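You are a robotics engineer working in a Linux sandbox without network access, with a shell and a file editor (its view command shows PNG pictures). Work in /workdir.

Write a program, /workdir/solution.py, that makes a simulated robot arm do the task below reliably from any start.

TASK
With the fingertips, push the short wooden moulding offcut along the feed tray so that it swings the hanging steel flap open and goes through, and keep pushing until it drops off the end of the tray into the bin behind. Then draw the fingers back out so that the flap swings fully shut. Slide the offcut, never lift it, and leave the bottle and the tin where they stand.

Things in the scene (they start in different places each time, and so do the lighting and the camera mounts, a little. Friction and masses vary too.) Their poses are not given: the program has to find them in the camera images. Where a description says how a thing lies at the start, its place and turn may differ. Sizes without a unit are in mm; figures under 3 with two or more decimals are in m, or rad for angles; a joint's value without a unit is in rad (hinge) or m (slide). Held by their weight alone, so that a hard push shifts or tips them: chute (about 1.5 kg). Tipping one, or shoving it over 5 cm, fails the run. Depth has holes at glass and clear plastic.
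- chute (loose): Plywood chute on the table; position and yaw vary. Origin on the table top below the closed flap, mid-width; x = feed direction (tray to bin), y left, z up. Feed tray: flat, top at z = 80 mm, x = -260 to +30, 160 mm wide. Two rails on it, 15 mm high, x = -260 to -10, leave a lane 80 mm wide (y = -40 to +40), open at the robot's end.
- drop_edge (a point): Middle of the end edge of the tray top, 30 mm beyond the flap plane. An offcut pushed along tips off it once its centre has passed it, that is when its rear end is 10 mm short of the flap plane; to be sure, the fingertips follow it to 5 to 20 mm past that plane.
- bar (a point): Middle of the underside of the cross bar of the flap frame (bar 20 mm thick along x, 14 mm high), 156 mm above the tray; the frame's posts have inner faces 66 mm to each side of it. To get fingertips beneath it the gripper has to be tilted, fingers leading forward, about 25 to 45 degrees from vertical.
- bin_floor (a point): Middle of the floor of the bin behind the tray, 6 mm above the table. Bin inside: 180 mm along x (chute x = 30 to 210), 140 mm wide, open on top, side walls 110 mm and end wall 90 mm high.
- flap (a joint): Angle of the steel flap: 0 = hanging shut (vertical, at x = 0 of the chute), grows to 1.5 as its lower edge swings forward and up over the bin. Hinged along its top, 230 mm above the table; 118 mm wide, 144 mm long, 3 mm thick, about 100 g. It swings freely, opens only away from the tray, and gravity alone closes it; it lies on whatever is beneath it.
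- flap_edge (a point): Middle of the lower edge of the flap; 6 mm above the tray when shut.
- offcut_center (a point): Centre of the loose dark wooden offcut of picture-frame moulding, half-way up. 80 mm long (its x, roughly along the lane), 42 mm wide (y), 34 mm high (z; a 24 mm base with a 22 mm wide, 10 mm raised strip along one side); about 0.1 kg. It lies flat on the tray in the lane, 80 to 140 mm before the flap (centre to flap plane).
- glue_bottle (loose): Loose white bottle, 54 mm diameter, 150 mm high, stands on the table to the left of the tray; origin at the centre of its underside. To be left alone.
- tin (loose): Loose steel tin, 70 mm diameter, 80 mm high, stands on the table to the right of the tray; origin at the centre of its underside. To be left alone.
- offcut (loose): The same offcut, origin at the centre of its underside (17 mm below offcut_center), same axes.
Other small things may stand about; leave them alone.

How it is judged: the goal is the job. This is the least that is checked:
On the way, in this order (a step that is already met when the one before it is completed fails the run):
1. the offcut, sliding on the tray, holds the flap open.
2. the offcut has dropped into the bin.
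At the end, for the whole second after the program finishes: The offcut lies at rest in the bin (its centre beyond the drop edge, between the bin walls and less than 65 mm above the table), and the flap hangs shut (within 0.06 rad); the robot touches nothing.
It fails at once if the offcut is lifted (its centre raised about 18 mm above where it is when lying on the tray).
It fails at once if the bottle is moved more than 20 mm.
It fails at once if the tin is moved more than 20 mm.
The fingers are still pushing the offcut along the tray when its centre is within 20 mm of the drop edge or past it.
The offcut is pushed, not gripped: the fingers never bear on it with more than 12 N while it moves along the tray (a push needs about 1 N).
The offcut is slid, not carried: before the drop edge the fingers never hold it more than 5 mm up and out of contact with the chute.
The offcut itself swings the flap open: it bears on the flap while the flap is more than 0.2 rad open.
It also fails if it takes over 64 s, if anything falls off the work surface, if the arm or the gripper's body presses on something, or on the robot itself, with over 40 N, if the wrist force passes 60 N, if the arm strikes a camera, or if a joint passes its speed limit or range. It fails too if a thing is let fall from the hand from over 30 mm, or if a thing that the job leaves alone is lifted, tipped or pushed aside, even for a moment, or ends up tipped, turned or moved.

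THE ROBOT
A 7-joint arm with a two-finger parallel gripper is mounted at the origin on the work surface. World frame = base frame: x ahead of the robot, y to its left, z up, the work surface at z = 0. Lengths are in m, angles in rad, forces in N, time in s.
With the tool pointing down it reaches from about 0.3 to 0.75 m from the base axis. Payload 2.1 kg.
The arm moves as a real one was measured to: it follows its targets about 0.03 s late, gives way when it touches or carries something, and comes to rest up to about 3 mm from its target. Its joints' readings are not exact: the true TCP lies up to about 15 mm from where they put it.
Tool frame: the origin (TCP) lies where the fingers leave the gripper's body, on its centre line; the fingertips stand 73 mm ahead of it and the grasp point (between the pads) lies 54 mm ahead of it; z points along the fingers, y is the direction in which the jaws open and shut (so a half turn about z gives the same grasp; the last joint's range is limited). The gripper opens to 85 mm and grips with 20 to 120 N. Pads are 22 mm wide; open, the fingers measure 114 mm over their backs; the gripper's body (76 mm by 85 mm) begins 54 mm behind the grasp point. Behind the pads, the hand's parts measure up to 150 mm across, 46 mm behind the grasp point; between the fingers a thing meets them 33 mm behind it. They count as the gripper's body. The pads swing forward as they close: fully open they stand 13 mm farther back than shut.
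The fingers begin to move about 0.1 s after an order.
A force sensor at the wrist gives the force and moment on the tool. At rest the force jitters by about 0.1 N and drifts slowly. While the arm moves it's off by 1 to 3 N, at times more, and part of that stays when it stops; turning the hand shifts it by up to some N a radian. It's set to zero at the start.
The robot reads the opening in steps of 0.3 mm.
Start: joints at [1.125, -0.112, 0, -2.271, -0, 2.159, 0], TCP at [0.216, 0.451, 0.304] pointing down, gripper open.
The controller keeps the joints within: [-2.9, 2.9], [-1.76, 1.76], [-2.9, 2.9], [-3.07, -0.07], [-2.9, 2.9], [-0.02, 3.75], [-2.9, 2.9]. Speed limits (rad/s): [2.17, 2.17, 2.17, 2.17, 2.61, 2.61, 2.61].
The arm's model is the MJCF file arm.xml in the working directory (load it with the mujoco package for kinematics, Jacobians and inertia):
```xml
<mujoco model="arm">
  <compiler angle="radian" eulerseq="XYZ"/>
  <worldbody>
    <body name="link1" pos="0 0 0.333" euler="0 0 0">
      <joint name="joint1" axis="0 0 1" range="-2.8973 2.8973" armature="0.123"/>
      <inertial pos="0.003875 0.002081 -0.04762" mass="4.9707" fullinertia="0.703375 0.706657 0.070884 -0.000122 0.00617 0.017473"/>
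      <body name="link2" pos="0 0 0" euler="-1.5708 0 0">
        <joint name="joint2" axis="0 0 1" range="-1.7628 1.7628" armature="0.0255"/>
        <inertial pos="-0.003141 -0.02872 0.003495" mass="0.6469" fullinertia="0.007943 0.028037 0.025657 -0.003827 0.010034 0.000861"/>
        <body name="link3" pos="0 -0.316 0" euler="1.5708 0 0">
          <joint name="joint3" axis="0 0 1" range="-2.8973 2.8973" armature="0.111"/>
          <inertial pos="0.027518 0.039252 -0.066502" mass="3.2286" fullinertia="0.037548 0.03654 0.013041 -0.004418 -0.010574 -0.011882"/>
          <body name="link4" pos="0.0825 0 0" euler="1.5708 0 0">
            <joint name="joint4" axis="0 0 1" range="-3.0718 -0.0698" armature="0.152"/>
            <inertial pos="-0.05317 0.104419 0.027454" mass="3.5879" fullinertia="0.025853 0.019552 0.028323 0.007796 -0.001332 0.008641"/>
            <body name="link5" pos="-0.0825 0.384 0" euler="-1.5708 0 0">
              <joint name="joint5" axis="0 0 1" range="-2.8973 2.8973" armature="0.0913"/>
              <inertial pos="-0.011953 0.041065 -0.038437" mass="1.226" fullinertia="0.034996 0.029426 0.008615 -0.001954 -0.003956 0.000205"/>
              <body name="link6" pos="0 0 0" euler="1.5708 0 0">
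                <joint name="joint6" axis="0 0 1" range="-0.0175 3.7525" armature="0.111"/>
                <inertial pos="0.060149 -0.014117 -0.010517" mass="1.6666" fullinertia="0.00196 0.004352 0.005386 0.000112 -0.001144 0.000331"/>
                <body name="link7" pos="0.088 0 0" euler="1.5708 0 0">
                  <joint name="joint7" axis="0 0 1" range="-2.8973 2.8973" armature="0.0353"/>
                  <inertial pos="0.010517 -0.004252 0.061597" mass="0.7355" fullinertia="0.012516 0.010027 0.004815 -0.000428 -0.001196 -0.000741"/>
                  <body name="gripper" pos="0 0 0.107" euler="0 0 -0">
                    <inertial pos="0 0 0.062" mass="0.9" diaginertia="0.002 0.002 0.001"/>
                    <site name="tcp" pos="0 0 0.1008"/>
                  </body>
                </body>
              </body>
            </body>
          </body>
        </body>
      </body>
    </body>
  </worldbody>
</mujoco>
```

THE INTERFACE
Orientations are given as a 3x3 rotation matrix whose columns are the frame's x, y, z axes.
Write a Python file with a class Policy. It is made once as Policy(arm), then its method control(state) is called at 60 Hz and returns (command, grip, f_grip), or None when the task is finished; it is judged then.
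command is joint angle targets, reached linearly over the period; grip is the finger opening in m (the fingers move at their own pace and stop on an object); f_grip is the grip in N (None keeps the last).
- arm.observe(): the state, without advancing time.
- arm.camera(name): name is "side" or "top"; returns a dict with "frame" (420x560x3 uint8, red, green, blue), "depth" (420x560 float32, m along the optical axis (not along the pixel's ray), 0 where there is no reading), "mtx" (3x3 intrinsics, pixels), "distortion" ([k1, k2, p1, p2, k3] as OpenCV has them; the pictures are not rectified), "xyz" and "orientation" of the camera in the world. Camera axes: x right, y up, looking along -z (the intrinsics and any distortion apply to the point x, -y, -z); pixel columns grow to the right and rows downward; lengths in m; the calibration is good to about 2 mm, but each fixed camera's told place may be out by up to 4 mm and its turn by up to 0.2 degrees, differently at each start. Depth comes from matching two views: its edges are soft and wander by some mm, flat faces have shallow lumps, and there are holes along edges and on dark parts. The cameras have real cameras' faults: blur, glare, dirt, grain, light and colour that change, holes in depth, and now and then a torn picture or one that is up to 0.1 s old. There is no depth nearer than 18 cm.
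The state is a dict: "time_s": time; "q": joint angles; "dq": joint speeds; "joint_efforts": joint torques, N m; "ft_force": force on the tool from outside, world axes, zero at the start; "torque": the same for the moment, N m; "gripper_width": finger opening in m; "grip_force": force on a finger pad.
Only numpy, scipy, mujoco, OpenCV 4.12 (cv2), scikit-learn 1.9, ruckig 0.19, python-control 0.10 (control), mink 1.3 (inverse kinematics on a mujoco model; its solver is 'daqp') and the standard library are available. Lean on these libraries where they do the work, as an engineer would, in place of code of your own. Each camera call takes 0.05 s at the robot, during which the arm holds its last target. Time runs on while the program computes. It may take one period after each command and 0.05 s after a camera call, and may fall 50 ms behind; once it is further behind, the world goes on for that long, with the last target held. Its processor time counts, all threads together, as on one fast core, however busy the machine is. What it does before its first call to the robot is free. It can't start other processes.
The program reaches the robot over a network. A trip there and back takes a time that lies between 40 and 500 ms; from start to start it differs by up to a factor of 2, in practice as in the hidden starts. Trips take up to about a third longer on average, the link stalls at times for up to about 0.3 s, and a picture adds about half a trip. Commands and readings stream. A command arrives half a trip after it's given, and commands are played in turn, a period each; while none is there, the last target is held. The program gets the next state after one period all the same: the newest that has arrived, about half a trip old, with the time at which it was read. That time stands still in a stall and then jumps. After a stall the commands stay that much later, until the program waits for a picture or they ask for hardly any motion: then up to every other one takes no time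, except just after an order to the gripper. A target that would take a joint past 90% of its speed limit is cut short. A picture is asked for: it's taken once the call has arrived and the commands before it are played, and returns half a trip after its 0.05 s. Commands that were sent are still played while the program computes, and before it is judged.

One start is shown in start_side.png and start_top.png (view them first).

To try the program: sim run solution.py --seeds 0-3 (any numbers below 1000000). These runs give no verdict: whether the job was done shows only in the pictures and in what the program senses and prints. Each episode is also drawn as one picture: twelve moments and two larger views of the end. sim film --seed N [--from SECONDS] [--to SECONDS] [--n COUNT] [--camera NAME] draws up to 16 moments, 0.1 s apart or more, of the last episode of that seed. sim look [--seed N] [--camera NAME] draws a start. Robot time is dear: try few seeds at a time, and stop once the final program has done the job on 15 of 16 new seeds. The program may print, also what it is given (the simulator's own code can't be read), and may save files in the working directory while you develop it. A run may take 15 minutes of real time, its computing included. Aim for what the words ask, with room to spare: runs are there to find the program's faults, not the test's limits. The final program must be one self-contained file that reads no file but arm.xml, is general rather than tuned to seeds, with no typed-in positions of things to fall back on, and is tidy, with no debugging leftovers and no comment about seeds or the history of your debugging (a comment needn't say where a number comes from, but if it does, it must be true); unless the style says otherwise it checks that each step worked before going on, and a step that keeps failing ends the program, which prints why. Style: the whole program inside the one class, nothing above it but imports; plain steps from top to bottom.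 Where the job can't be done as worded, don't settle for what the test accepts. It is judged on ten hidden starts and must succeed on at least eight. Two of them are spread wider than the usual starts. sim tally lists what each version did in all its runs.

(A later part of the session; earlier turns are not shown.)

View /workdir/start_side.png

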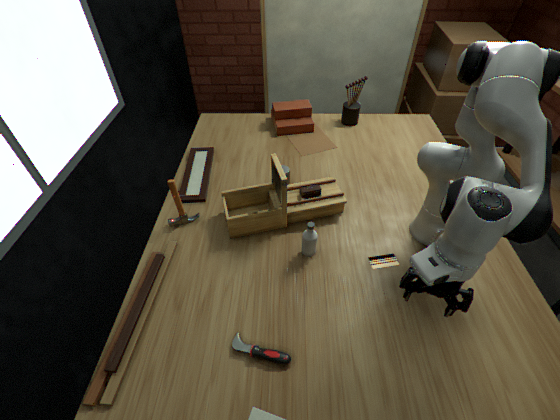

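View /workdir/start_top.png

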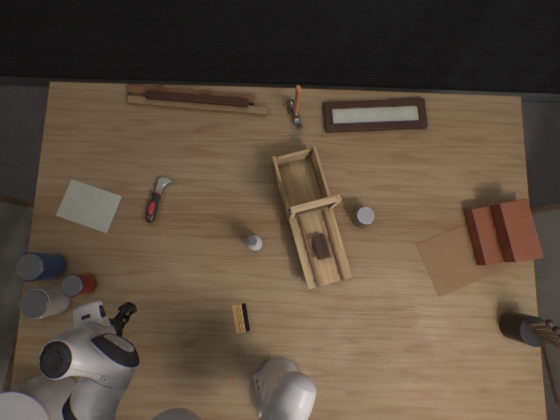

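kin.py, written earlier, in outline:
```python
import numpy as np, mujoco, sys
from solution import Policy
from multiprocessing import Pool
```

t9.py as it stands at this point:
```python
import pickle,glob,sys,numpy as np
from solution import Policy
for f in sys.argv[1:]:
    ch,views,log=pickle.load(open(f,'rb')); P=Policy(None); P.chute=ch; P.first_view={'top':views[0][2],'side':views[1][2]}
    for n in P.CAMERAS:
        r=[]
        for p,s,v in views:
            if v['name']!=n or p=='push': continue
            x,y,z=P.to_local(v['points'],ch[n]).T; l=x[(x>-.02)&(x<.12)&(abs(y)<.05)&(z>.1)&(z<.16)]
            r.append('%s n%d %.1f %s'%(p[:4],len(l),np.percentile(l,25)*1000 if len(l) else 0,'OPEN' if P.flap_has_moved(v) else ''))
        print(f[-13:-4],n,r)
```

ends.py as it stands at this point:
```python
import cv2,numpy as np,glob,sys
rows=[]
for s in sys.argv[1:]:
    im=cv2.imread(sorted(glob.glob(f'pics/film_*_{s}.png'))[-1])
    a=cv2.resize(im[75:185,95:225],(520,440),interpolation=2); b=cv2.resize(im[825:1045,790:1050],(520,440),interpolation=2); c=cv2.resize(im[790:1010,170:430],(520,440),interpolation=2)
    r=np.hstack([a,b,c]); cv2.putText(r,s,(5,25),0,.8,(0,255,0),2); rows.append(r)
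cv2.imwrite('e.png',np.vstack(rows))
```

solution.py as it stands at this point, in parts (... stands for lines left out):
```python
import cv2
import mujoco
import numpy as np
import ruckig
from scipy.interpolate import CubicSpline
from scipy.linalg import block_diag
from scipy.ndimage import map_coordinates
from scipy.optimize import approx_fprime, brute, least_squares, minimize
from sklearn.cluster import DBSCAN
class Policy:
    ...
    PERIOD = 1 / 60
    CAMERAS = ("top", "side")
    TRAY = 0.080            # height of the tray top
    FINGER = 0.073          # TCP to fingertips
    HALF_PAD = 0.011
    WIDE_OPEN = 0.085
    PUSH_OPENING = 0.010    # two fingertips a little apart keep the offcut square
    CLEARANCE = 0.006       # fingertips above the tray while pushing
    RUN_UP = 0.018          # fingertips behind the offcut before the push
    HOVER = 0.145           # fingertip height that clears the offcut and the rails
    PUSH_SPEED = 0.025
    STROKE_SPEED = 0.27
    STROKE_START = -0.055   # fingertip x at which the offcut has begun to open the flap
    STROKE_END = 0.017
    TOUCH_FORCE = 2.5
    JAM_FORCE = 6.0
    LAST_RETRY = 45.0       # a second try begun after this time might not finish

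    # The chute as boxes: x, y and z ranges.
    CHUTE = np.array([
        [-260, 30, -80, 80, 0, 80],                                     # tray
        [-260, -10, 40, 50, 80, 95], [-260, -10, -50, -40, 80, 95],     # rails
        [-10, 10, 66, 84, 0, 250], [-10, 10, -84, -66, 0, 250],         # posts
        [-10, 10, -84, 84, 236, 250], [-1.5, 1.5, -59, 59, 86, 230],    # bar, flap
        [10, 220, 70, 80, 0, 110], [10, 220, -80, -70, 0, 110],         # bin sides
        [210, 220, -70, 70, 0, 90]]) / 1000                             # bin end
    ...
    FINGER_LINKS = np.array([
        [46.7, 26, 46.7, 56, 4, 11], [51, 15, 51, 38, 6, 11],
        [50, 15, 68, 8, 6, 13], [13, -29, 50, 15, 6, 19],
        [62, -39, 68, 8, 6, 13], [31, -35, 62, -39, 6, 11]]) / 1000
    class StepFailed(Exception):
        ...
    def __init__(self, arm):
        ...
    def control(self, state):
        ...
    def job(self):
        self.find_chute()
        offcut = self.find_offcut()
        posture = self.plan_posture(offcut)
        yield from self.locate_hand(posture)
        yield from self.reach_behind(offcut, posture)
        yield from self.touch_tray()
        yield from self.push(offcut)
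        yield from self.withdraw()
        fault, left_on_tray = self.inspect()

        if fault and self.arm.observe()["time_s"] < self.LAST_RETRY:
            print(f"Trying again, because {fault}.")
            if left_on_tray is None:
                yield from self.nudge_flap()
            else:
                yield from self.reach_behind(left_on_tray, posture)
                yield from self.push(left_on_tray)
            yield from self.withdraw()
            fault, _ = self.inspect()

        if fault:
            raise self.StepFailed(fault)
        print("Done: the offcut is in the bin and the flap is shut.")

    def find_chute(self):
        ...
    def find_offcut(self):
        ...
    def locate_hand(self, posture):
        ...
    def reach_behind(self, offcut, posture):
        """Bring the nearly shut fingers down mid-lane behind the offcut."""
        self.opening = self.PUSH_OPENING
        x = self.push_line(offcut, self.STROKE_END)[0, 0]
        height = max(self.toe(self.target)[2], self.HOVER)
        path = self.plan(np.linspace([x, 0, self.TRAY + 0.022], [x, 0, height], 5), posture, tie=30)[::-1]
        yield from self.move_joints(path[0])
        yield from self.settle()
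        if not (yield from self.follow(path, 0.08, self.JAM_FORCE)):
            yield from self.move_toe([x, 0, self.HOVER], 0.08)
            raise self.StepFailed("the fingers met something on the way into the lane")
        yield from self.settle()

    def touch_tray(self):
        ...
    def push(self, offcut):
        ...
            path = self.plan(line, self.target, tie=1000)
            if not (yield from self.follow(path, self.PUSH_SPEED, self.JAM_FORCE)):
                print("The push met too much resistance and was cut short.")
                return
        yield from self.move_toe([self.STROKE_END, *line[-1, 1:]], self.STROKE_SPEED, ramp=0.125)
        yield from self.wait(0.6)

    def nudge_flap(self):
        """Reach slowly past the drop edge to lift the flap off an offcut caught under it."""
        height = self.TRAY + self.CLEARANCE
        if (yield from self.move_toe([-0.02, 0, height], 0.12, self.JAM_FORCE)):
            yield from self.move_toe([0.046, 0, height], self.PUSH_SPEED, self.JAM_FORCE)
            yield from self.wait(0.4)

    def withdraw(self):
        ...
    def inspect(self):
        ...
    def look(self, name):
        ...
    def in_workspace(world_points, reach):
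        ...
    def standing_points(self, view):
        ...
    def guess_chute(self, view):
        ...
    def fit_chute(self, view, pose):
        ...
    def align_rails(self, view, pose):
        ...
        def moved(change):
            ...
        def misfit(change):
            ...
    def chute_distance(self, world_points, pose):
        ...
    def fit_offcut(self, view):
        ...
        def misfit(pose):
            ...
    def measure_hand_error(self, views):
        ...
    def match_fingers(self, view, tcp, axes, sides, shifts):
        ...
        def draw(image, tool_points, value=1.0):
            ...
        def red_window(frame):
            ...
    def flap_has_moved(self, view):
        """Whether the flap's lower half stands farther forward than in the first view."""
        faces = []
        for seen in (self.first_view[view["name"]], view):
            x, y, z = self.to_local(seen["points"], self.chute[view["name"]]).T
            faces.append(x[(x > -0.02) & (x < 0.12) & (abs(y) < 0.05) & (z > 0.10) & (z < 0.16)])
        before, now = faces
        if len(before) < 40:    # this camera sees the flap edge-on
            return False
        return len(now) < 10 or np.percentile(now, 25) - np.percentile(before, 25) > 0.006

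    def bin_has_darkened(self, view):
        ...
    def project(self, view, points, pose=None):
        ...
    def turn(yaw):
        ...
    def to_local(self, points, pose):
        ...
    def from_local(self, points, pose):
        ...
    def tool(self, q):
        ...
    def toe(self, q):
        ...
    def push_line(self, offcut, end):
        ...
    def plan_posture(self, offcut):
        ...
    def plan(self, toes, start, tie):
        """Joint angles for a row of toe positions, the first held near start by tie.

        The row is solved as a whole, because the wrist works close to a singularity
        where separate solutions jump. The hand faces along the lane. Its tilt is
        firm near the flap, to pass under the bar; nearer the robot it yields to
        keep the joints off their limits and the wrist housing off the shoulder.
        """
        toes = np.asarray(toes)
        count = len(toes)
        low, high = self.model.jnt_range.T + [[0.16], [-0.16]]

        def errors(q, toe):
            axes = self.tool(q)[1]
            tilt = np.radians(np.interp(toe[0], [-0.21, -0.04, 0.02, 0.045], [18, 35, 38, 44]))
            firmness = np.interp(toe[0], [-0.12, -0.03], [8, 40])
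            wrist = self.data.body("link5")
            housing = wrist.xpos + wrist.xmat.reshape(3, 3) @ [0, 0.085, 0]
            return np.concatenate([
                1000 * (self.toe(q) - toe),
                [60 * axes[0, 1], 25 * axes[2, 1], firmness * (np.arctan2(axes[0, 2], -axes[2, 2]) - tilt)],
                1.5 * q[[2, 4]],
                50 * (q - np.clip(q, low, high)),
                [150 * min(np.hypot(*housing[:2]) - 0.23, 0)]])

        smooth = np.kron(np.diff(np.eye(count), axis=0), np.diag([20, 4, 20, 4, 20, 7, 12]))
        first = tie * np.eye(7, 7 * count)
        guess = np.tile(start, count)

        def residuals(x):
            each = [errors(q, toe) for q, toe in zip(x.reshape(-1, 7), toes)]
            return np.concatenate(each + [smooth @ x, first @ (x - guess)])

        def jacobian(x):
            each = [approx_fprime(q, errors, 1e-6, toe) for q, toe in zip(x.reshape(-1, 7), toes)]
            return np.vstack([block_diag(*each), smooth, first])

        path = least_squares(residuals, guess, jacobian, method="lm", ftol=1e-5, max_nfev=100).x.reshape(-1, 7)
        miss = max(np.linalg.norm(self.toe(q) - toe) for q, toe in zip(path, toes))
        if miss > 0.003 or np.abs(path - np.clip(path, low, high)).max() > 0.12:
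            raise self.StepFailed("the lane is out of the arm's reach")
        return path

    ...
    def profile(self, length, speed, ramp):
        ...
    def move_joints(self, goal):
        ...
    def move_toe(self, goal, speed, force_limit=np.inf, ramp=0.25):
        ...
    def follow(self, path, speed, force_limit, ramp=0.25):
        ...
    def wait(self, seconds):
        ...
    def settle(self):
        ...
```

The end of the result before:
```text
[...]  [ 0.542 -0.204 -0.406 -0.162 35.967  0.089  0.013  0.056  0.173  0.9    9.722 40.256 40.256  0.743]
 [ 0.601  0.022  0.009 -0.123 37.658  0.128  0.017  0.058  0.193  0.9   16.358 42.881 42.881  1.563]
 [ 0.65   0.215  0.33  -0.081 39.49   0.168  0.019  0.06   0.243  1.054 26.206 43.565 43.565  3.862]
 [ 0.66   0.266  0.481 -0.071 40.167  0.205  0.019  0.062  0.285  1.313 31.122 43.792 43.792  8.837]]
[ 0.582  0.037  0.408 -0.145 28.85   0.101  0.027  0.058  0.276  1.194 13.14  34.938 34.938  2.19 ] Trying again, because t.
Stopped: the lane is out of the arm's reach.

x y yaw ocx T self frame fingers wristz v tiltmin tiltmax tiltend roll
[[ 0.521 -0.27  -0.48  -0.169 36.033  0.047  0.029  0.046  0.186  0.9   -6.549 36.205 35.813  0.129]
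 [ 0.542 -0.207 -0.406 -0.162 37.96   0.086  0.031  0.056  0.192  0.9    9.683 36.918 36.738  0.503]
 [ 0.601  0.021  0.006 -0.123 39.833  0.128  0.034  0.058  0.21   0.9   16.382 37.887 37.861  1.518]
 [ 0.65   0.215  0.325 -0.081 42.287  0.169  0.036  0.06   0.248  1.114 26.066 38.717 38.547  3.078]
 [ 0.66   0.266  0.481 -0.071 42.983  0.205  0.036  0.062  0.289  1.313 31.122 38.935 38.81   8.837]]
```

```bash
cd /workdir; cat > k2.py <<'E'
import sys; sys.argv=['','tray']
import numpy as np, solution
src=open('solution.py').read().replace('            raise self.StepFailed("the lane is out','            print(miss,toes,path.round(2),start)\n            raise self.StepFailed("the lane is out')
exec(src,solution.__dict__)
import kin
for i in range(120):
    rg=np.random.default_rng(i)
    if abs(rg.uniform(.52,.66)-.582)<.0006 and abs(rg.uniform(-.27,.27)-.037)<.001: print(kin.run(i)[1])
E
python k2.py; sed -i 's/range(120)/range(500)/' kin.py; OMP_NUM_THREADS=1 python kin.py ok | head -n -15
```

```bash
cd /workdir; mv data/r*.pkl data/old; cat solution.py hook.txt > dev.py; sim run dev.py --seeds 100,102; cat > t10.py <<'E'
import pickle,sys,numpy as np
from solution import Policy
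for f in sys.argv[1:]:
    ch,views,log=pickle.load(open(f,'rb')); pl=[l for l in log if l[0]=='push']; print(f)
    for l in pl[-72:-10:4]: print('%.2f'%l[1]['time_s'],(l[4]*1000).round(1),(Policy.turn(ch['top'][2]).T@(l[1]['ft_force']-pl[60][1]['ft_force'])).round(1))
E
python t10.py data/r*.pkl; python t9.py data/r*.pkl; python ends.py 100 102
```

View /workdir/e.png

```text
Trying again, because t.
0.0033909308328499443 [[-0.08425931  0.          0.102     ]
 [-0.08425931  0.          0.11275   ]
 [-0.08425931  0.          0.1235    ]
 [-0.08425931  0.          0.13425   ]
 [-0.08425931  0.          0.145     ]] [[-1.06 -0.03  1.07 -2.62  1.02  2.82 -1.33]
 [-1.01 -0.08  1.06 -2.64  1.08  2.88 -1.36]
 [-0.99 -0.13  1.04 -2.64  1.13  2.85 -1.38]
 [-0.97 -0.19  1.02 -2.65  1.16  2.8  -1.39]
 [-0.97 -0.24  1.01 -2.65  1.17  2.76 -1.39]] [-1.06514013 -0.3824967   1.07124364 -2.84097015  1.00148804  2.64782932
 -1.30041829]
Stopped: the lane is out of the arm's reach.

[ 0.521  0.009  0.414 -0.071 22.6    0.113  0.031  0.056  0.292  0.978 25.961 36.463 36.463  2.571] Stopped: the lane is out of the arm's reach.

x y yaw ocx T self frame fingers wristz v tiltmin tiltmax tiltend roll
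[[ 0.52  -0.27  -0.5   -0.17  24.767  0.049  0.027  0.048  0.186  0.9   -6.549 34.938 34.938  0.063]
 [ 0.536 -0.206 -0.402 -0.16  25.717  0.077  0.031  0.056  0.192  0.9    7.266 36.501 36.491  0.547]
 [ 0.599  0.019  0.015 -0.119 27.533  0.126  0.034  0.058  0.21   0.9   16.541 37.856 37.856  1.566]
 [ 0.649  0.21   0.399 -0.08  29.287  0.181  0.036  0.06   0.259  1.103 25.698 38.555 38.555  3.843]
 [ 0.66   0.269  0.499 -0.07  30.167  0.205  0.036  0.062  0.291  1.313 31.401 38.813 38.813 11.391]]
```

```text
seed 100: ran (35.28 s, 1.24 s of it while the program computed)
  peaks (forces smoothed over 0.04 s; joint_speed as a share of its limit): {'wrist_N': 11.8, 'joint_speed': 0.41}
  printed:
     match 0.8 0.84
    locate_hand t=8.0 err [ 5. -2. 11.] toe [-125.8 -112.9  234.1]
    touch_tray t=21.5 err [ 5.  -2.   8.1] toe [-143.7    0.4   83.1]
    push t=27.6 err [ 5.  -2.   8.1] toe [16.5 -2.  85.9] [ 0.647  0.004 -0.318] [-0.082  0.002  0.223]
    Done: the offcut is in the bin and the flap is shut.
    log 6467_5042
seed 102: ran (34.11 s, 1.3 s of it while the program computed)
  peaks (forces smoothed over 0.04 s; joint_speed as a share of its limit): {'wrist_N': 6.91, 'joint_speed': 0.45}
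  printed:
     match 0.79 0.85
    locate_hand t=7.1 err [ 6.  4. 10.] toe [-123.1 -106.7  237. ]
    touch_tray t=20.3 err [6.  4.  7.8] toe [-159.7    0.4   84.1]
    push t=26.9 err [6.  4.  7.8] toe [16.4 -0.7 85.8] [ 0.552  0.063 -0.146] [-0.102 -0.001  0.033]
    Done: the offcut is in the bin and the flap is shut.
    log 5518_5627
seed 100 drawn, picture: /workdir/pics/film_26_100.png
seed 102 drawn, picture: /workdir/pics/film_26_102.png
2 run
data/r5518_5627.pkl
25.79 [-60.8  -1.   85.9] [-0.4 -0.3 -0.8]
25.85 [-59.4  -0.9  85.9] [-0.5 -0.7 -0.8]
25.92 [-58.1  -0.9  85.8] [-0.2 -0.5 -0.8]
25.99 [-57.1  -0.9  85.8] [-0.4 -0.1 -0.4]
26.03 [-56.8  -0.9  85.8] [-0.5 -0.2 -0.5]
26.12 [-56.7  -0.9  85.8] [-0.8 -0.3 -0.7]
26.18 [-55.7  -0.8  86.3] [-2.5 -0.6 -1. ]
26.26 [-46.9  -0.1  88.5] [-4.8 -0.3  0.3]
26.32 [-32.8   0.9  89.1] [-3.2  0.7  1.6]
26.38 [-12.5   0.4  87.4] [0.9 2.4 0.8]
26.45 [ 7.3 -2.7 86. ] [2.3 0.  0.1]
26.52 [20.6 -4.8 84.9] [ 3.9 -1.  -0.7]
26.56 [22.1 -4.5 84.4] [ 3.3 -0.9 -0.7]
26.64 [19.3 -1.8 84.4] [-0.2 -0.4 -0.3]
26.70 [16.9 -0.4 85. ] [-0.8  0.3 -0.6]
26.78 [16.3 -0.2 85.7] [ 0.3 -0.   0.1]
data/r6467_5042.pkl
26.46 [-62.7  -2.2  85.5] [-0.4 -0.1 -1.1]
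26.50 [-61.7  -2.2  85.5] [-0.2 -0.3 -0.9]
26.57 [-59.9  -2.1  85.4] [-0.1 -0.2 -0.8]
26.65 [-58.4  -2.   85.3] [-0.4  0.3 -0.7]
26.70 [-57.7  -2.   85.3] [-0.4  0.1 -0.4]
26.76 [-57.2  -1.9  85.3] [-0.2  0.4 -0.4]
26.81 [-57.1  -1.9  85.3] [-0.4  0.  -0.6]
26.92 [-55.   -2.   86.1] [-2.5 -0.1 -1. ]
26.98 [-45.7  -1.7  87.8] [-4.   0.2 -0.4]
27.05 [-27.6  -2.6  88.4] [-1.9  1.9 -0.1]
27.12 [-3.2 -4.5 87.3] [1.9 0.5 0.4]
27.15 [ 4.3 -4.9 86.9] [ 2.5 -0.8 -0.4]
27.25 [21.7 -4.7 85.3] [ 3.7 -0.6 -0.6]
27.31 [20.8 -3.1 84.4] [ 0.2  0.  -1. ]
27.38 [17.  -1.1 84.4] [-0.9  1.2  0.3]
27.45 [15.8 -0.7 85.2] [-0.5 -0.1 -0. ]
5518_5627 top [' n49 -7.0 ', 'loca n50 -7.1 ', 'with n65 -7.5 ']
5518_5627 side [' n51 -4.9 ', 'loca n63 -4.7 ', 'with n51 -3.6 ']
6467_5042 top [' n107 -5.2 ', 'loca n100 -3.0 ', 'with n107 -4.5 ']
6467_5042 side [' n140 -3.2 ', 'loca n148 -1.9 ', 'with n159 -2.4 ']
```

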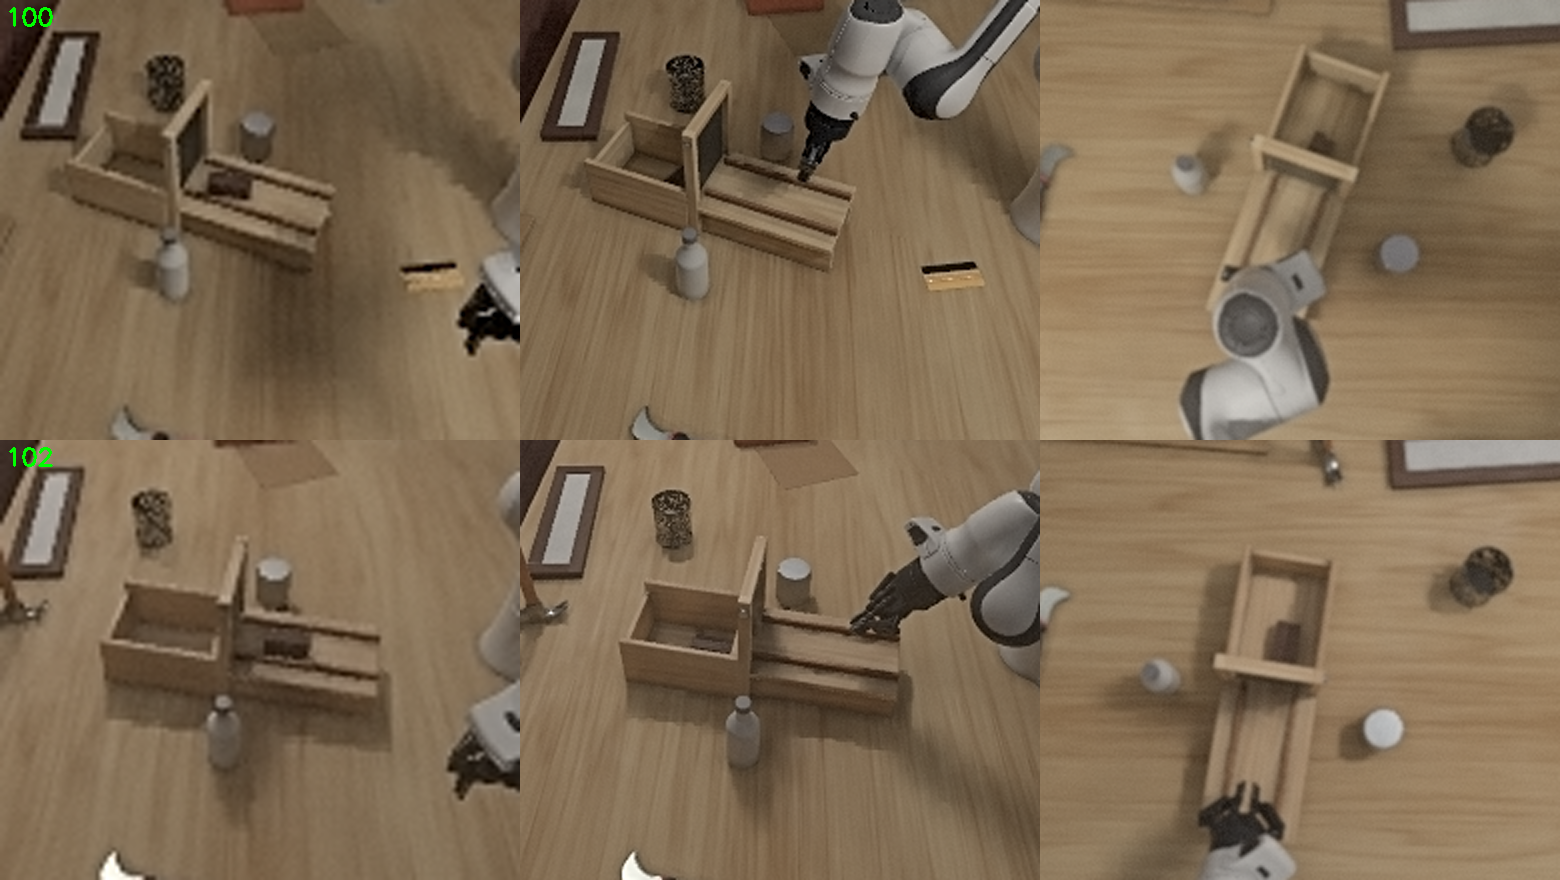

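```bash
cd /workdir; python - <<'E'
s=open('solution.py').read()
def rep(a,b):
    global s
    assert s.count(a)==1,a; s=s.replace(a,b)
rep("STROKE_SPEED = 0.27","STROKE_SPEED = 0.26")
rep("STROKE_START = -0.055","STROKE_START = -0.058")
rep("STROKE_END = 0.017\n","STROKE_END = 0.014      # fingertips past the flap plane\n")
rep("CLEARANCE = 0.006","CLEARANCE = 0.005")
rep("posture, tie=30)","posture, tie=20)")
rep("miss > 0.003","miss > 0.005")
rep("LAST_RETRY = 45.0","LAST_RETRY = 44.0")
open('solution.py','w').write(s)
E
sed -i 's/range(500)/range(500 if sys.argv[1]=="ok" else 120)/' kin.py; for m in ok tray; do OMP_NUM_THREADS=1 python kin.py $m | head -n -15; done
mv data/r*.pkl data/old
cat solution.py hook.txt > dev.py; cat >> dev.py <<'E'
    def inspect(s):
        r=Base.inspect(s); print('inspect',r)
        if not hasattr(s,'once'): s.once=1; return 'forced',None
        return r
E
sim run dev.py --seeds 20
cat solution.py hook.txt > dev2.py; cat >> dev2.py <<'E'
    def move_toe(s,goal,speed,*a,**k):
        if speed==s.STROKE_SPEED and not hasattr(s,'once'): s.once=1; return
        return (yield from Base.move_toe(s,goal,speed,*a,**k))
E
sim run dev2.py --seeds 21; python - <<'E'
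import pickle,glob,numpy as np
for f in glob.glob('data/r*.pkl'):
    ch,v,log=pickle.load(open(f,'rb')); pl=[l for l in log if l[0]=='nudge_flap']
    for l in pl[::22]: print((l[4]*1000).round(1),(l[1]['ft_force']-pl[0][1]['ft_force']).round(1))
E
```

```text
x y yaw ocx T self frame fingers wristz v tiltmin tiltmax tiltend roll
[[ 0.52  -0.27  -0.5   -0.17  24.55   0.048  0.029  0.049  0.186  0.9   -6.594 34.594 34.433  0.057]
 [ 0.536 -0.206 -0.402 -0.16  25.483  0.075  0.034  0.056  0.192  0.9    7.226 36.303 36.275  0.546]
 [ 0.599  0.018  0.015 -0.119 27.283  0.126  0.037  0.058  0.21   0.9   16.473 37.707 37.707  1.591]
 [ 0.649  0.21   0.401 -0.08  29.1    0.183  0.038  0.06   0.258  1.119 25.334 38.361 38.361  4.012]
 [ 0.66   0.269  0.499 -0.07  29.983  0.205  0.039  0.062  0.291  1.478 31.286 38.634 38.634 12.614]]
x y yaw ocx T self frame fingers wristz v tiltmin tiltmax tiltend roll
[[ 0.521 -0.27  -0.48  -0.169 35.633  0.047  0.029  0.046  0.186  0.9   -6.594 35.197 34.422  0.127]
 [ 0.542 -0.204 -0.406 -0.162 37.562  0.082  0.034  0.056  0.192  0.9    9.51  36.656 36.446  0.487]
 [ 0.601  0.022  0.009 -0.123 39.45   0.128  0.037  0.058  0.209  0.9   16.281 37.733 37.709  1.56 ]
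 [ 0.65   0.215  0.33  -0.081 41.962  0.17   0.038  0.06   0.25   1.138 25.869 38.582 38.353  3.235]
 [ 0.66   0.266  0.481 -0.071 42.867  0.205  0.039  0.062  0.288  1.311 31.086 38.77  38.634  8.954]]
seed 20: ran (47.54 s, 1.28 s of it while the program computed)
  peaks (forces smoothed over 0.04 s; joint_speed as a share of its limit): {'wrist_N': 8.92, 'joint_speed': 0.46}
  printed:
     match 0.67 0.84
    locate_hand t=6.8 err [ 5. -3. 14.] toe [-126.1 -114.5  235.5]
    touch_tray t=19.6 err [ 5.  -3.   7.1] toe [-176.9    0.6   81.3]
    push t=27.2 err [ 5.  -3.   7.1] toe [13.7 -8.1 84.3] [ 0.596 -0.113  0.02 ] [-0.115 -0.005  0.206]
    inspect (None, None)
    Trying again, because forced.
    inspect (None, None)
    Done: the offcut is in the bin and the flap is shut.
    log 5961_3868
seed 20 drawn, picture: /workdir/pics/film_27_20.png
1 run
seed 21: ran (47.74 s, 1.24 s of it while the program computed)
  peaks (forces smoothed over 0.04 s; joint_speed as a share of its limit): {'wrist_N': 7.83, 'joint_speed': 0.35}
  printed:
     match 0.75 0.85
    locate_hand t=8.2 err [ 6.  9. 13.] toe [-124.1 -101.5  237.1]
    touch_tray t=21.4 err [6.  9.  7.2] toe [-165.5    0.2   80.8]
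    push t=28.1 err [6.  9.  7.2] toe [-59.5  11.4  85. ] [ 0.615  0.038 -0.279] [-0.104  0.007 -0.203]
    Trying again, because the offcut does not show in the bin.
    Done: the offcut is in the bin and the flap is shut.
    log 6149_5379
seed 21 drawn, picture: /workdir/pics/film_28_21.png
1 run
[-170.6   10.9  144.9] [0. 0. 0.]
[-170.6   10.9  144.9] [-0.1 -0.1  0. ]
[-146.8    8.3  135.3] [-0.  -0.7 -0.9]
[-103.9    5.1  118.1] [0.3 0.  0.3]
[-64.    2.2 102.2] [-0.5 -1.   0.2]
[-29.7   0.   88.5] [-0.  -0.1  0.3]
[-20.4   0.2  84.6] [-0.7  0.2 -0.3]
[-12.4  -0.1  85. ] [-0.4  0.1  0.3]
[-3.6 -0.1 85.4] [-0.6  0.2  0.7]
[ 5.6 -0.1 85.4] [ 0.2 -0.2  0.1]
[13.3 -0.1 85.3] [-0.7  0.3  0.3]
[23.3  0.1 85.3] [-0.3  0.  -0.1]
[33.  -0.7 85.3] [-0.4  0.   0.5]
[41.7 -0.6 85.3] [0.3 0.3 0.4]
[43.6 -0.7 84.7] [-2.7 -0.2  0.5]
[-170.6   -8.6  144.7] [0. 0. 0.]
[-170.4   -8.6  144.8] [ 0.  -0.1 -0.2]
[-143.8   -5.8  131. ] [ 0.6 -0.4 -1.1]
[-122.5   -4.3  125. ] [-0.3  0.4  0.2]
[-79.9  -2.6 108.3] [-0.4  0.3  0.4]
[-53.7  -1.5  97.8] [-0.4  0.1  0.7]
[-20.1  -0.1  84. ] [-0.3 -0.   0.5]
[-14.6   0.1  85.1] [-0.3 -0.2  0.4]
[-5.5  0.3 85.2] [-0.4 -0.3  0.1]
[ 3.7  0.3 85.3] [-0.3  0.3  0.5]
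[12.   0.1 84.9] [-0.7 -0.3  0.2]
[21.9  0.1 84.9] [-0.3 -0.4  0.2]
[30.9  0.1 84.9] [-0.5 -0.2  0.7]
[40.   0.  84.8] [-0.5 -0.4  0.7]
[45.1  0.2 85. ] [-0.6 -0.1  0.4]
```

```bash
cd /workdir; python - <<'E'
s=open('solution.py').read()
def rep(a,b):
    global s
    assert s.count(a)==1,a; s=s.replace(a,b)
rep("np.percentile(now, 25) - np.percentile(before, 25) > 0.006","abs(np.percentile(now, 25) - np.percentile(before, 25)) > 0.006")
rep("Whether the flap's lower half stands farther forward than in the first view.","Whether, since the first view, the flap's lower half has shifted or has a thing under it.")
rep("to lift the flap off an offcut caught under it.","to free an offcut that is caught under the flap.")
open('solution.py','w').write(s)
E
python t9.py data/r*.pkl data/old/r*.pkl | grep OPEN; md5sum solution.py; sim run solution.py --seeds 200-207 | grep -v -E "drawn|printed"
cat > ends.py <<'E'
import cv2,numpy as np,glob,sys
rows=[]
for s in sys.argv[1:]:
    im=cv2.imread(sorted(glob.glob(f'pics/film_*_{s}.png'))[-1])
    a=cv2.resize(im[75:170,100:205],(336,304),interpolation=2); b=cv2.resize(im[825:1015,800:1010],(336,304),interpolation=2); c=cv2.resize(im[800:990,195:405],(336,304),interpolation=2)
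    r=np.hstack([a,b,c]); cv2.putText(r,s,(5,25),0,.8,(0,255,0),2); rows.append(r)
cv2.imwrite('e.png',np.hstack([np.vstack(rows[:4]),np.vstack(rows[4:])]))
E
python ends.py $(seq 200 207)
```

View /workdir/e.png

```text
6149_5379 top [' n75 -4.0 ', 'loca n68 -5.2 ', 'with n89 -10.3 OPEN', 'with n85 -5.0 ']
6149_5379 side [' n117 -1.4 ', 'loca n116 -2.4 ', 'with n127 -7.8 OPEN', 'with n126 -2.1 ']
c48558dfaf8a5cdbba0071cc9b9a6da3  solution.py
seed 200: ran (33.42 s, 0.99 s of it while the program computed)
  peaks (forces smoothed over 0.04 s; joint_speed as a share of its limit): {'wrist_N': 7.86, 'joint_speed': 0.38}
    Done: the offcut is in the bin and the flap is shut.
seed 201: ran (34.02 s, 0.87 s of it while the program computed)
  peaks (forces smoothed over 0.04 s; joint_speed as a share of its limit): {'wrist_N': 9.22, 'joint_speed': 0.42}
    Done: the offcut is in the bin and the flap is shut.
seed 202: ran (33.62 s, 0.97 s of it while the program computed)
  peaks (forces smoothed over 0.04 s; joint_speed as a share of its limit): {'wrist_N': 5.87, 'joint_speed': 0.42}
    Done: the offcut is in the bin and the flap is shut.
seed 203: ran (35.66 s, 0.92 s of it while the program computed)
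  peaks (forces smoothed over 0.04 s; joint_speed as a share of its limit): {'wrist_N': 11.15, 'joint_speed': 0.46}
    Done: the offcut is in the bin and the flap is shut.
seed 204: ran (36.42 s, 0.98 s of it while the program computed)
  peaks (forces smoothed over 0.04 s; joint_speed as a share of its limit): {'wrist_N': 11.33, 'joint_speed': 0.37}
    Done: the offcut is in the bin and the flap is shut.
seed 205: ran (33.69 s, 0.82 s of it while the program computed)
  peaks (forces smoothed over 0.04 s; joint_speed as a share of its limit): {'wrist_N': 8.97, 'joint_speed': 0.43}
    Done: the offcut is in the bin and the flap is shut.
seed 206: ran (33.49 s, 0.95 s of it while the program computed)
  peaks (forces smoothed over 0.04 s; joint_speed as a share of its limit): {'wrist_N': 6.63, 'joint_speed': 0.44}
    Done: the offcut is in the bin and the flap is shut.
seed 207: ran (33.52 s, 0.92 s of it while the program computed)
  peaks (forces smoothed over 0.04 s; joint_speed as a share of its limit): {'wrist_N': 12.54, 'joint_speed': 0.66}
    Done: the offcut is in the bin and the flap is shut.
8 run
```

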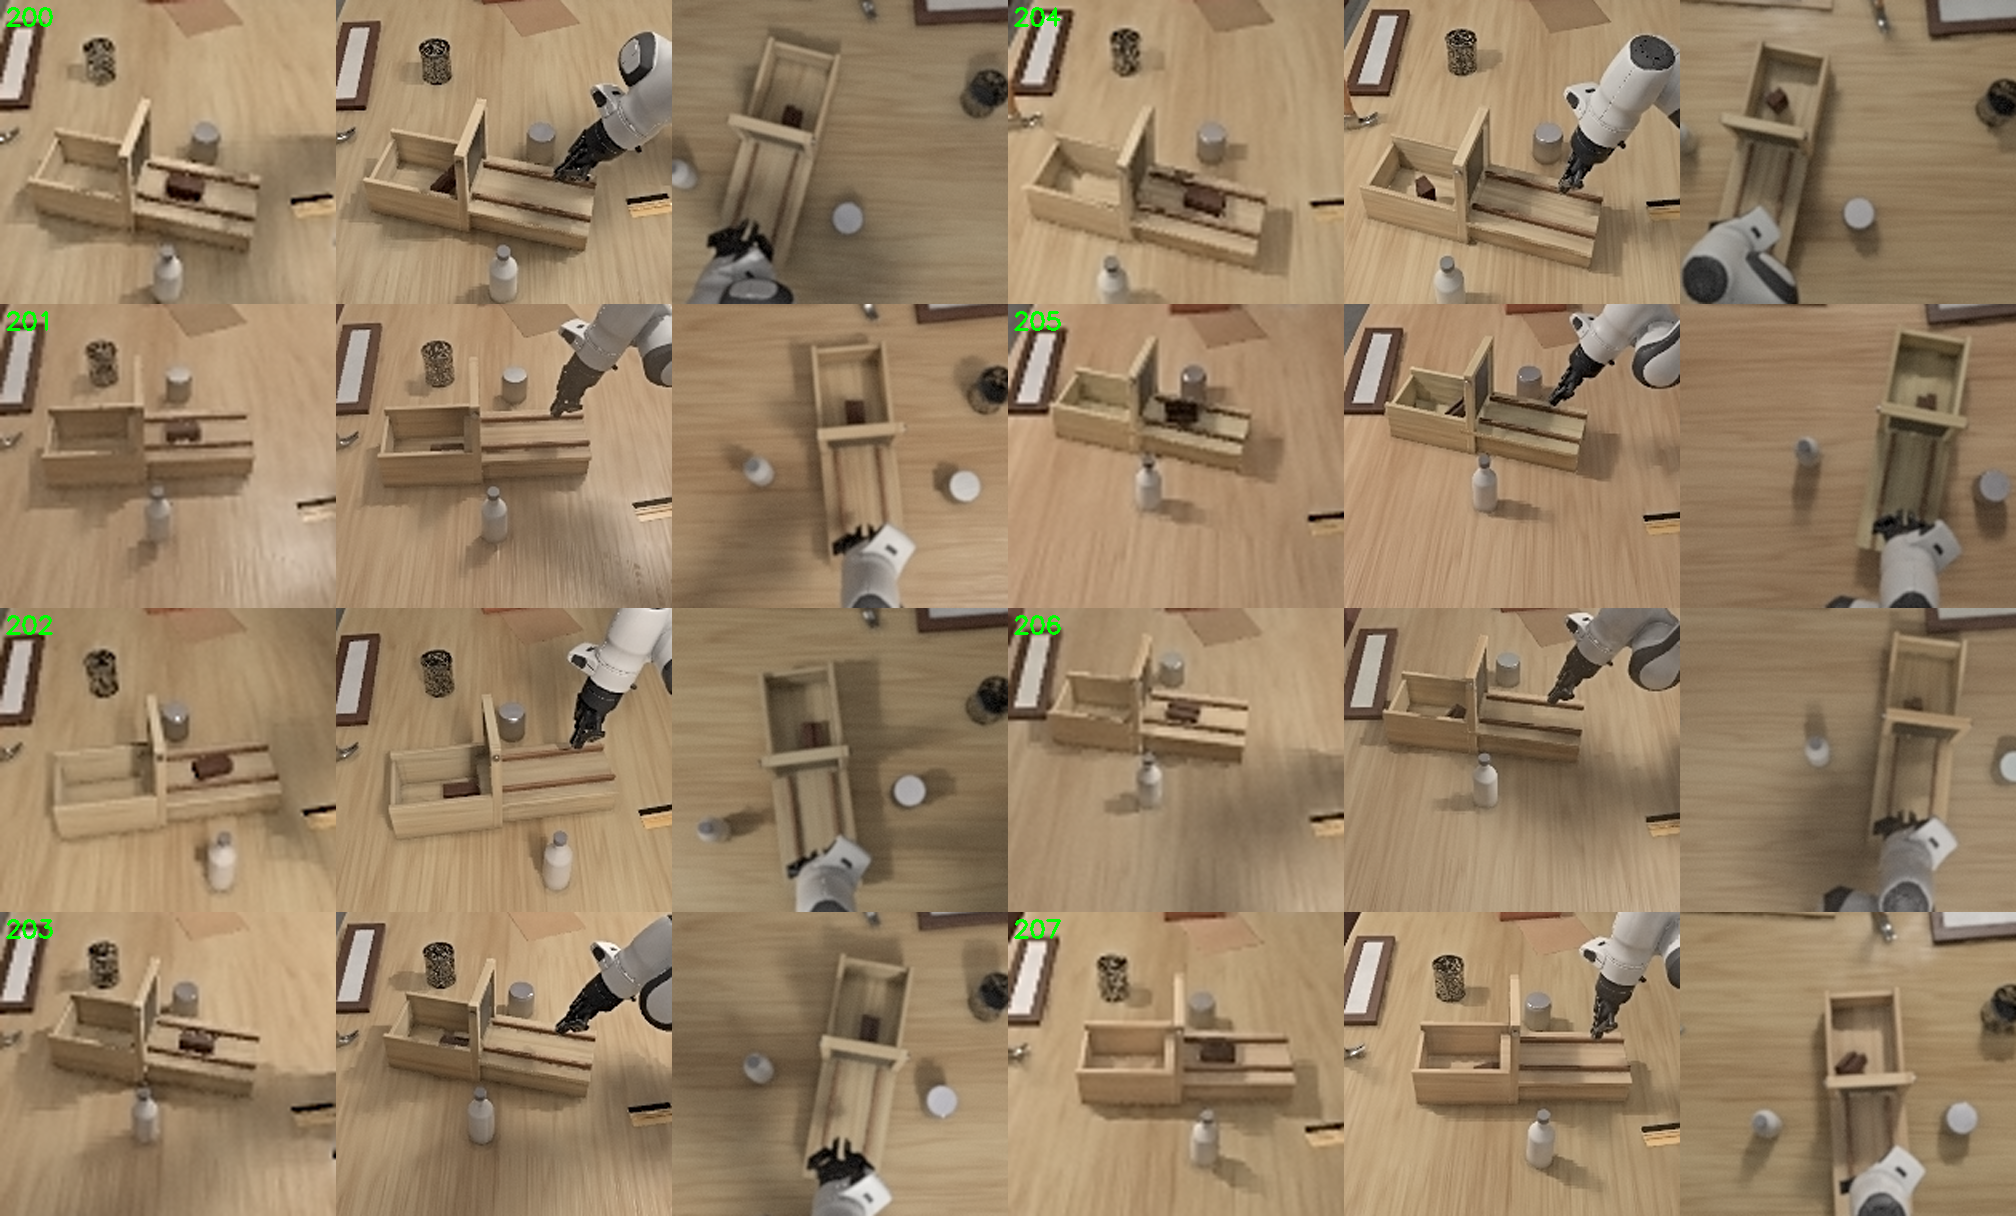

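```bash
cd /workdir; md5sum solution.py; sim run solution.py --seeds 208-215 | grep -v -E "drawn|printed"; python ends.py $(seq 208 215); sim tally
```

View /workdir/e.png

```bash
cd /workdir; sed -n 1,60p solution.py; grep -n -i -E "seed|debug|pickle|open\(" solution.py; grep -n -E "^[^ ]" solution.py | tail -3; wc -l solution.py
```

```text
c48558dfaf8a5cdbba0071cc9b9a6da3  solution.py
seed 208: ran (33.18 s, 0.8 s of it while the program computed)
  peaks (forces smoothed over 0.04 s; joint_speed as a share of its limit): {'wrist_N': 10.11, 'joint_speed': 0.41}
    Done: the offcut is in the bin and the flap is shut.
seed 209: ran (4.26 s, 0.88 s of it while the program computed)
  peaks (forces smoothed over 0.04 s; joint_speed as a share of its limit): {'wrist_N': 0.05, 'joint_speed': 0.0}
    Stopped: the lane is out of the arm's reach.
seed 210: ran (34.58 s, 0.96 s of it while the program computed)
  peaks (forces smoothed over 0.04 s; joint_speed as a share of its limit): {'wrist_N': 7.44, 'joint_speed': 0.43}
    Done: the offcut is in the bin and the flap is shut.
seed 211: ran (45.13 s, 1.14 s of it while the program computed)
  peaks (forces smoothed over 0.04 s; joint_speed as a share of its limit): {'wrist_N': 7.65, 'joint_speed': 0.43}
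    Trying again, because the flap is not shut.
    Done: the offcut is in the bin and the flap is shut.
seed 212: ran (33.22 s, 1.02 s of it while the program computed)
  peaks (forces smoothed over 0.04 s; joint_speed as a share of its limit): {'wrist_N': 10.23, 'joint_speed': 0.42}
    Done: the offcut is in the bin and the flap is shut.
seed 213: ran (34.18 s, 1.25 s of it while the program computed)
  peaks (forces smoothed over 0.04 s; joint_speed as a share of its limit): {'wrist_N': 8.5, 'joint_speed': 0.38}
    Done: the offcut is in the bin and the flap is shut.
seed 214: ran (35.11 s, 0.96 s of it while the program computed)
  peaks (forces smoothed over 0.04 s; joint_speed as a share of its limit): {'wrist_N': 8.1, 'joint_speed': 0.55}
    Done: the offcut is in the bin and the flap is shut.
seed 215: ran (33.75 s, 0.8 s of it while the program computed)
  peaks (forces smoothed over 0.04 s; joint_speed as a share of its limit): {'wrist_N': 6.35, 'joint_speed': 0.46}
    Done: the offcut is in the bin and the flap is shut.
8 run
version 1, cap.py: 6 runs, on seeds 0-5; peak wrist force 0 N, highest fall 0 mm, largest shift of a thing to be left alone 0 mm
version 2, explore.py: 3 runs, on seeds 6-8; peak wrist force 16 N, highest fall 0 mm, largest shift of a thing to be left alone 0 mm
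version 3, dev.py: 4 runs, on seeds 0-3; peak wrist force 9 N, highest fall 16 mm, largest shift of a thing to be left alone 0 mm
version 4, dev.py: 4 runs, on seeds 10-13; peak wrist force 10 N, highest fall 0 mm, largest shift of a thing to be left alone 0 mm
version 5, dev.py: 2 runs, on seeds 11,13; peak wrist force 10 N, highest fall 17 mm, largest shift of a thing to be left alone 0 mm
version 6, solution.py: 4 runs, on seeds 100-103; peak wrist force 12 N, highest fall 15 mm, largest shift of a thing to be left alone 0 mm
version 7, dev.py: 1 runs, on seeds 100; peak wrist force 12 N, highest fall 15 mm, largest shift of a thing to be left alone 0 mm
version 8, dev.py: 2 runs, on seeds 100,102; peak wrist force 12 N, highest fall 24 mm, largest shift of a thing to be left alone 0 mm
version 9, dev.py: 1 runs, on seeds 20; peak wrist force 9 N, highest fall 19 mm, largest shift of a thing to be left alone 0 mm
version 10, dev2.py: 1 runs, on seeds 21; peak wrist force 8 N, highest fall 9 mm, largest shift of a thing to be left alone 0 mm
version 11, solution.py as it stands: 16 runs, on seeds 200-215; peak wrist force 12 N, highest fall 27 mm, largest shift of a thing to be left alone 0 mm
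Traceback (most recent call last):
  File "/workdir/ends.py", line 4, in <module>
    im=cv2.imread(sorted(glob.glob(f'pics/film_*_{s}.png'))[-1])
                  ~~~~~~~~~~~~~~~~~~~~~~~~~~~~~~~~~~~~~~~~~^^^^
IndexError: list index out of range
```

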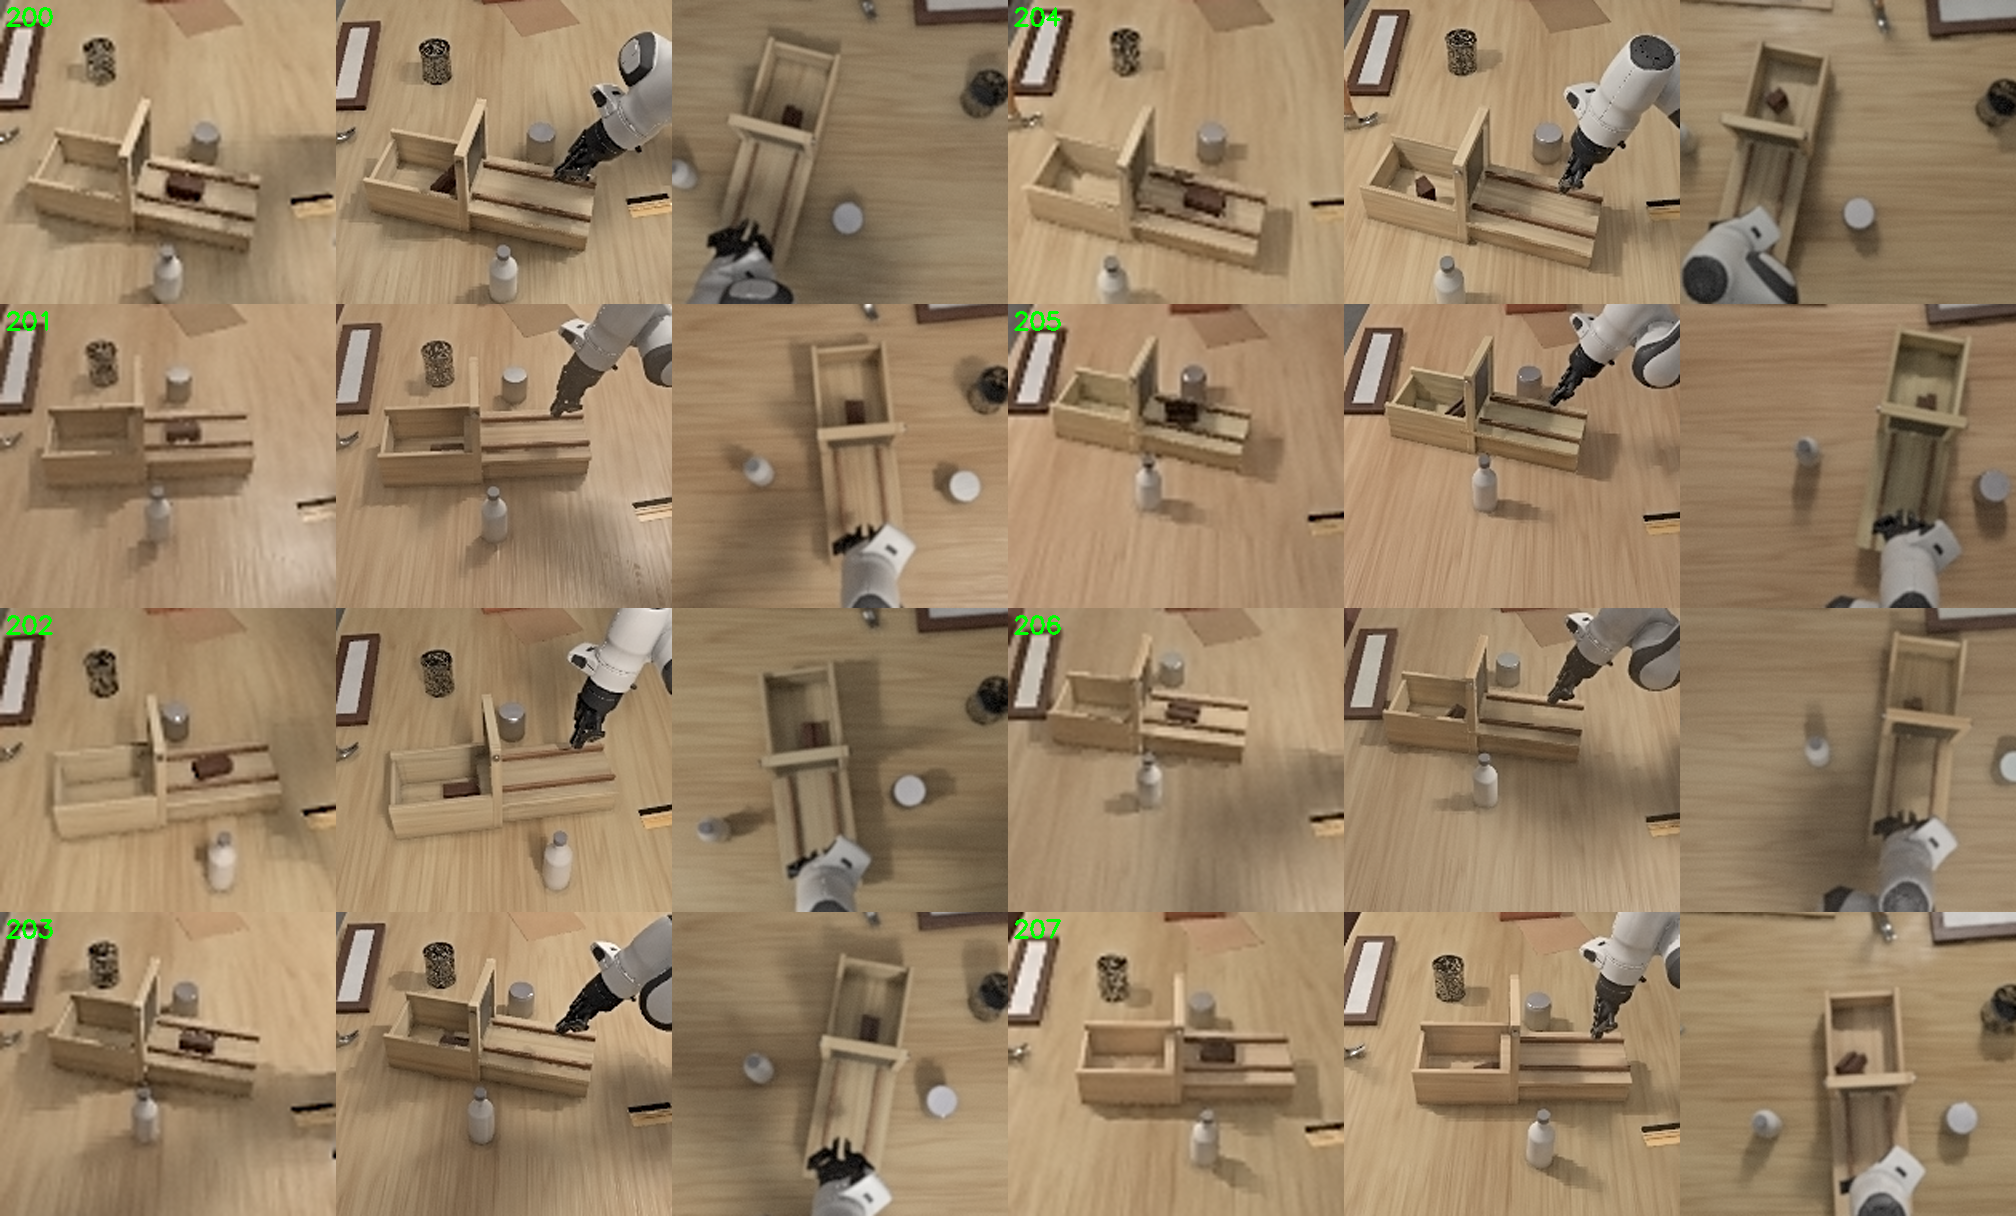

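```text
import cv2
import mujoco
import numpy as np
import ruckig
from scipy.interpolate import CubicSpline
from scipy.linalg import block_diag
from scipy.ndimage import map_coordinates
from scipy.optimize import approx_fprime, brute, least_squares, minimize
from sklearn.cluster import DBSCAN


class Policy:
    """Pushes the offcut through the flap into the bin; job() lists the steps.

    Positions are in the chute's frame (x along the feed, flap at x = 0) unless
    named otherwise. Steps that move the arm yield one joint target a period.
    """

    PERIOD = 1 / 60
    CAMERAS = ("top", "side")
    TRAY = 0.080            # height of the tray top
    FINGER = 0.073          # TCP to fingertips
    HALF_PAD = 0.011
    WIDE_OPEN = 0.085
    PUSH_OPENING = 0.010    # two fingertips a little apart keep the offcut square
    CLEARANCE = 0.005       # fingertips above the tray while pushing
    RUN_UP = 0.018          # fingertips behind the offcut before the push
    HOVER = 0.145           # fingertip height that clears the offcut and the rails
    PUSH_SPEED = 0.025
    STROKE_SPEED = 0.26
    STROKE_START = -0.058   # fingertip x at which the offcut has begun to open the flap
    STROKE_END = 0.014      # fingertips past the flap plane
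    TOUCH_FORCE = 2.5
    JAM_FORCE = 6.0
    LAST_RETRY = 44.0       # a second try begun after this time might not finish

    # The chute as boxes: x, y and z ranges.
    CHUTE = np.array([
        [-260, 30, -80, 80, 0, 80],                                     # tray
        [-260, -10, 40, 50, 80, 95], [-260, -10, -50, -40, 80, 95],     # rails
        [-10, 10, 66, 84, 0, 250], [-10, 10, -84, -66, 0, 250],         # posts
        [-10, 10, -84, 84, 236, 250], [-1.5, 1.5, -59, 59, 86, 230],    # bar, flap
        [10, 220, 70, 80, 0, 110], [10, 220, -80, -70, 0, 110],         # bin sides
        [210, 220, -70, 70, 0, 90]]) / 1000                             # bin end

    # One open finger as round-ended links in the tool frame:
    # y and z of one end, y and z of the other, radius, half width along x.
    FINGER_LINKS = np.array([
        [46.7, 26, 46.7, 56, 4, 11], [51, 15, 51, 38, 6, 11],
        [50, 15, 68, 8, 6, 13], [13, -29, 50, 15, 6, 19],
        [62, -39, 68, 8, 6, 13], [31, -35, 62, -39, 6, 11]]) / 1000

    class StepFailed(Exception):
        """A step could not be done; the message says why."""

    def __init__(self, arm):
        cv2.setNumThreads(1)
        self.arm = arm
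        self.model = mujoco.MjModel.from_xml_path("arm.xml")
        self.data = mujoco.MjData(self.model)
8:from scipy.optimize import approx_fprime, brute, least_squares, minimize
9:from sklearn.cluster import DBSCAN
12:class Policy:
555 solution.py
```

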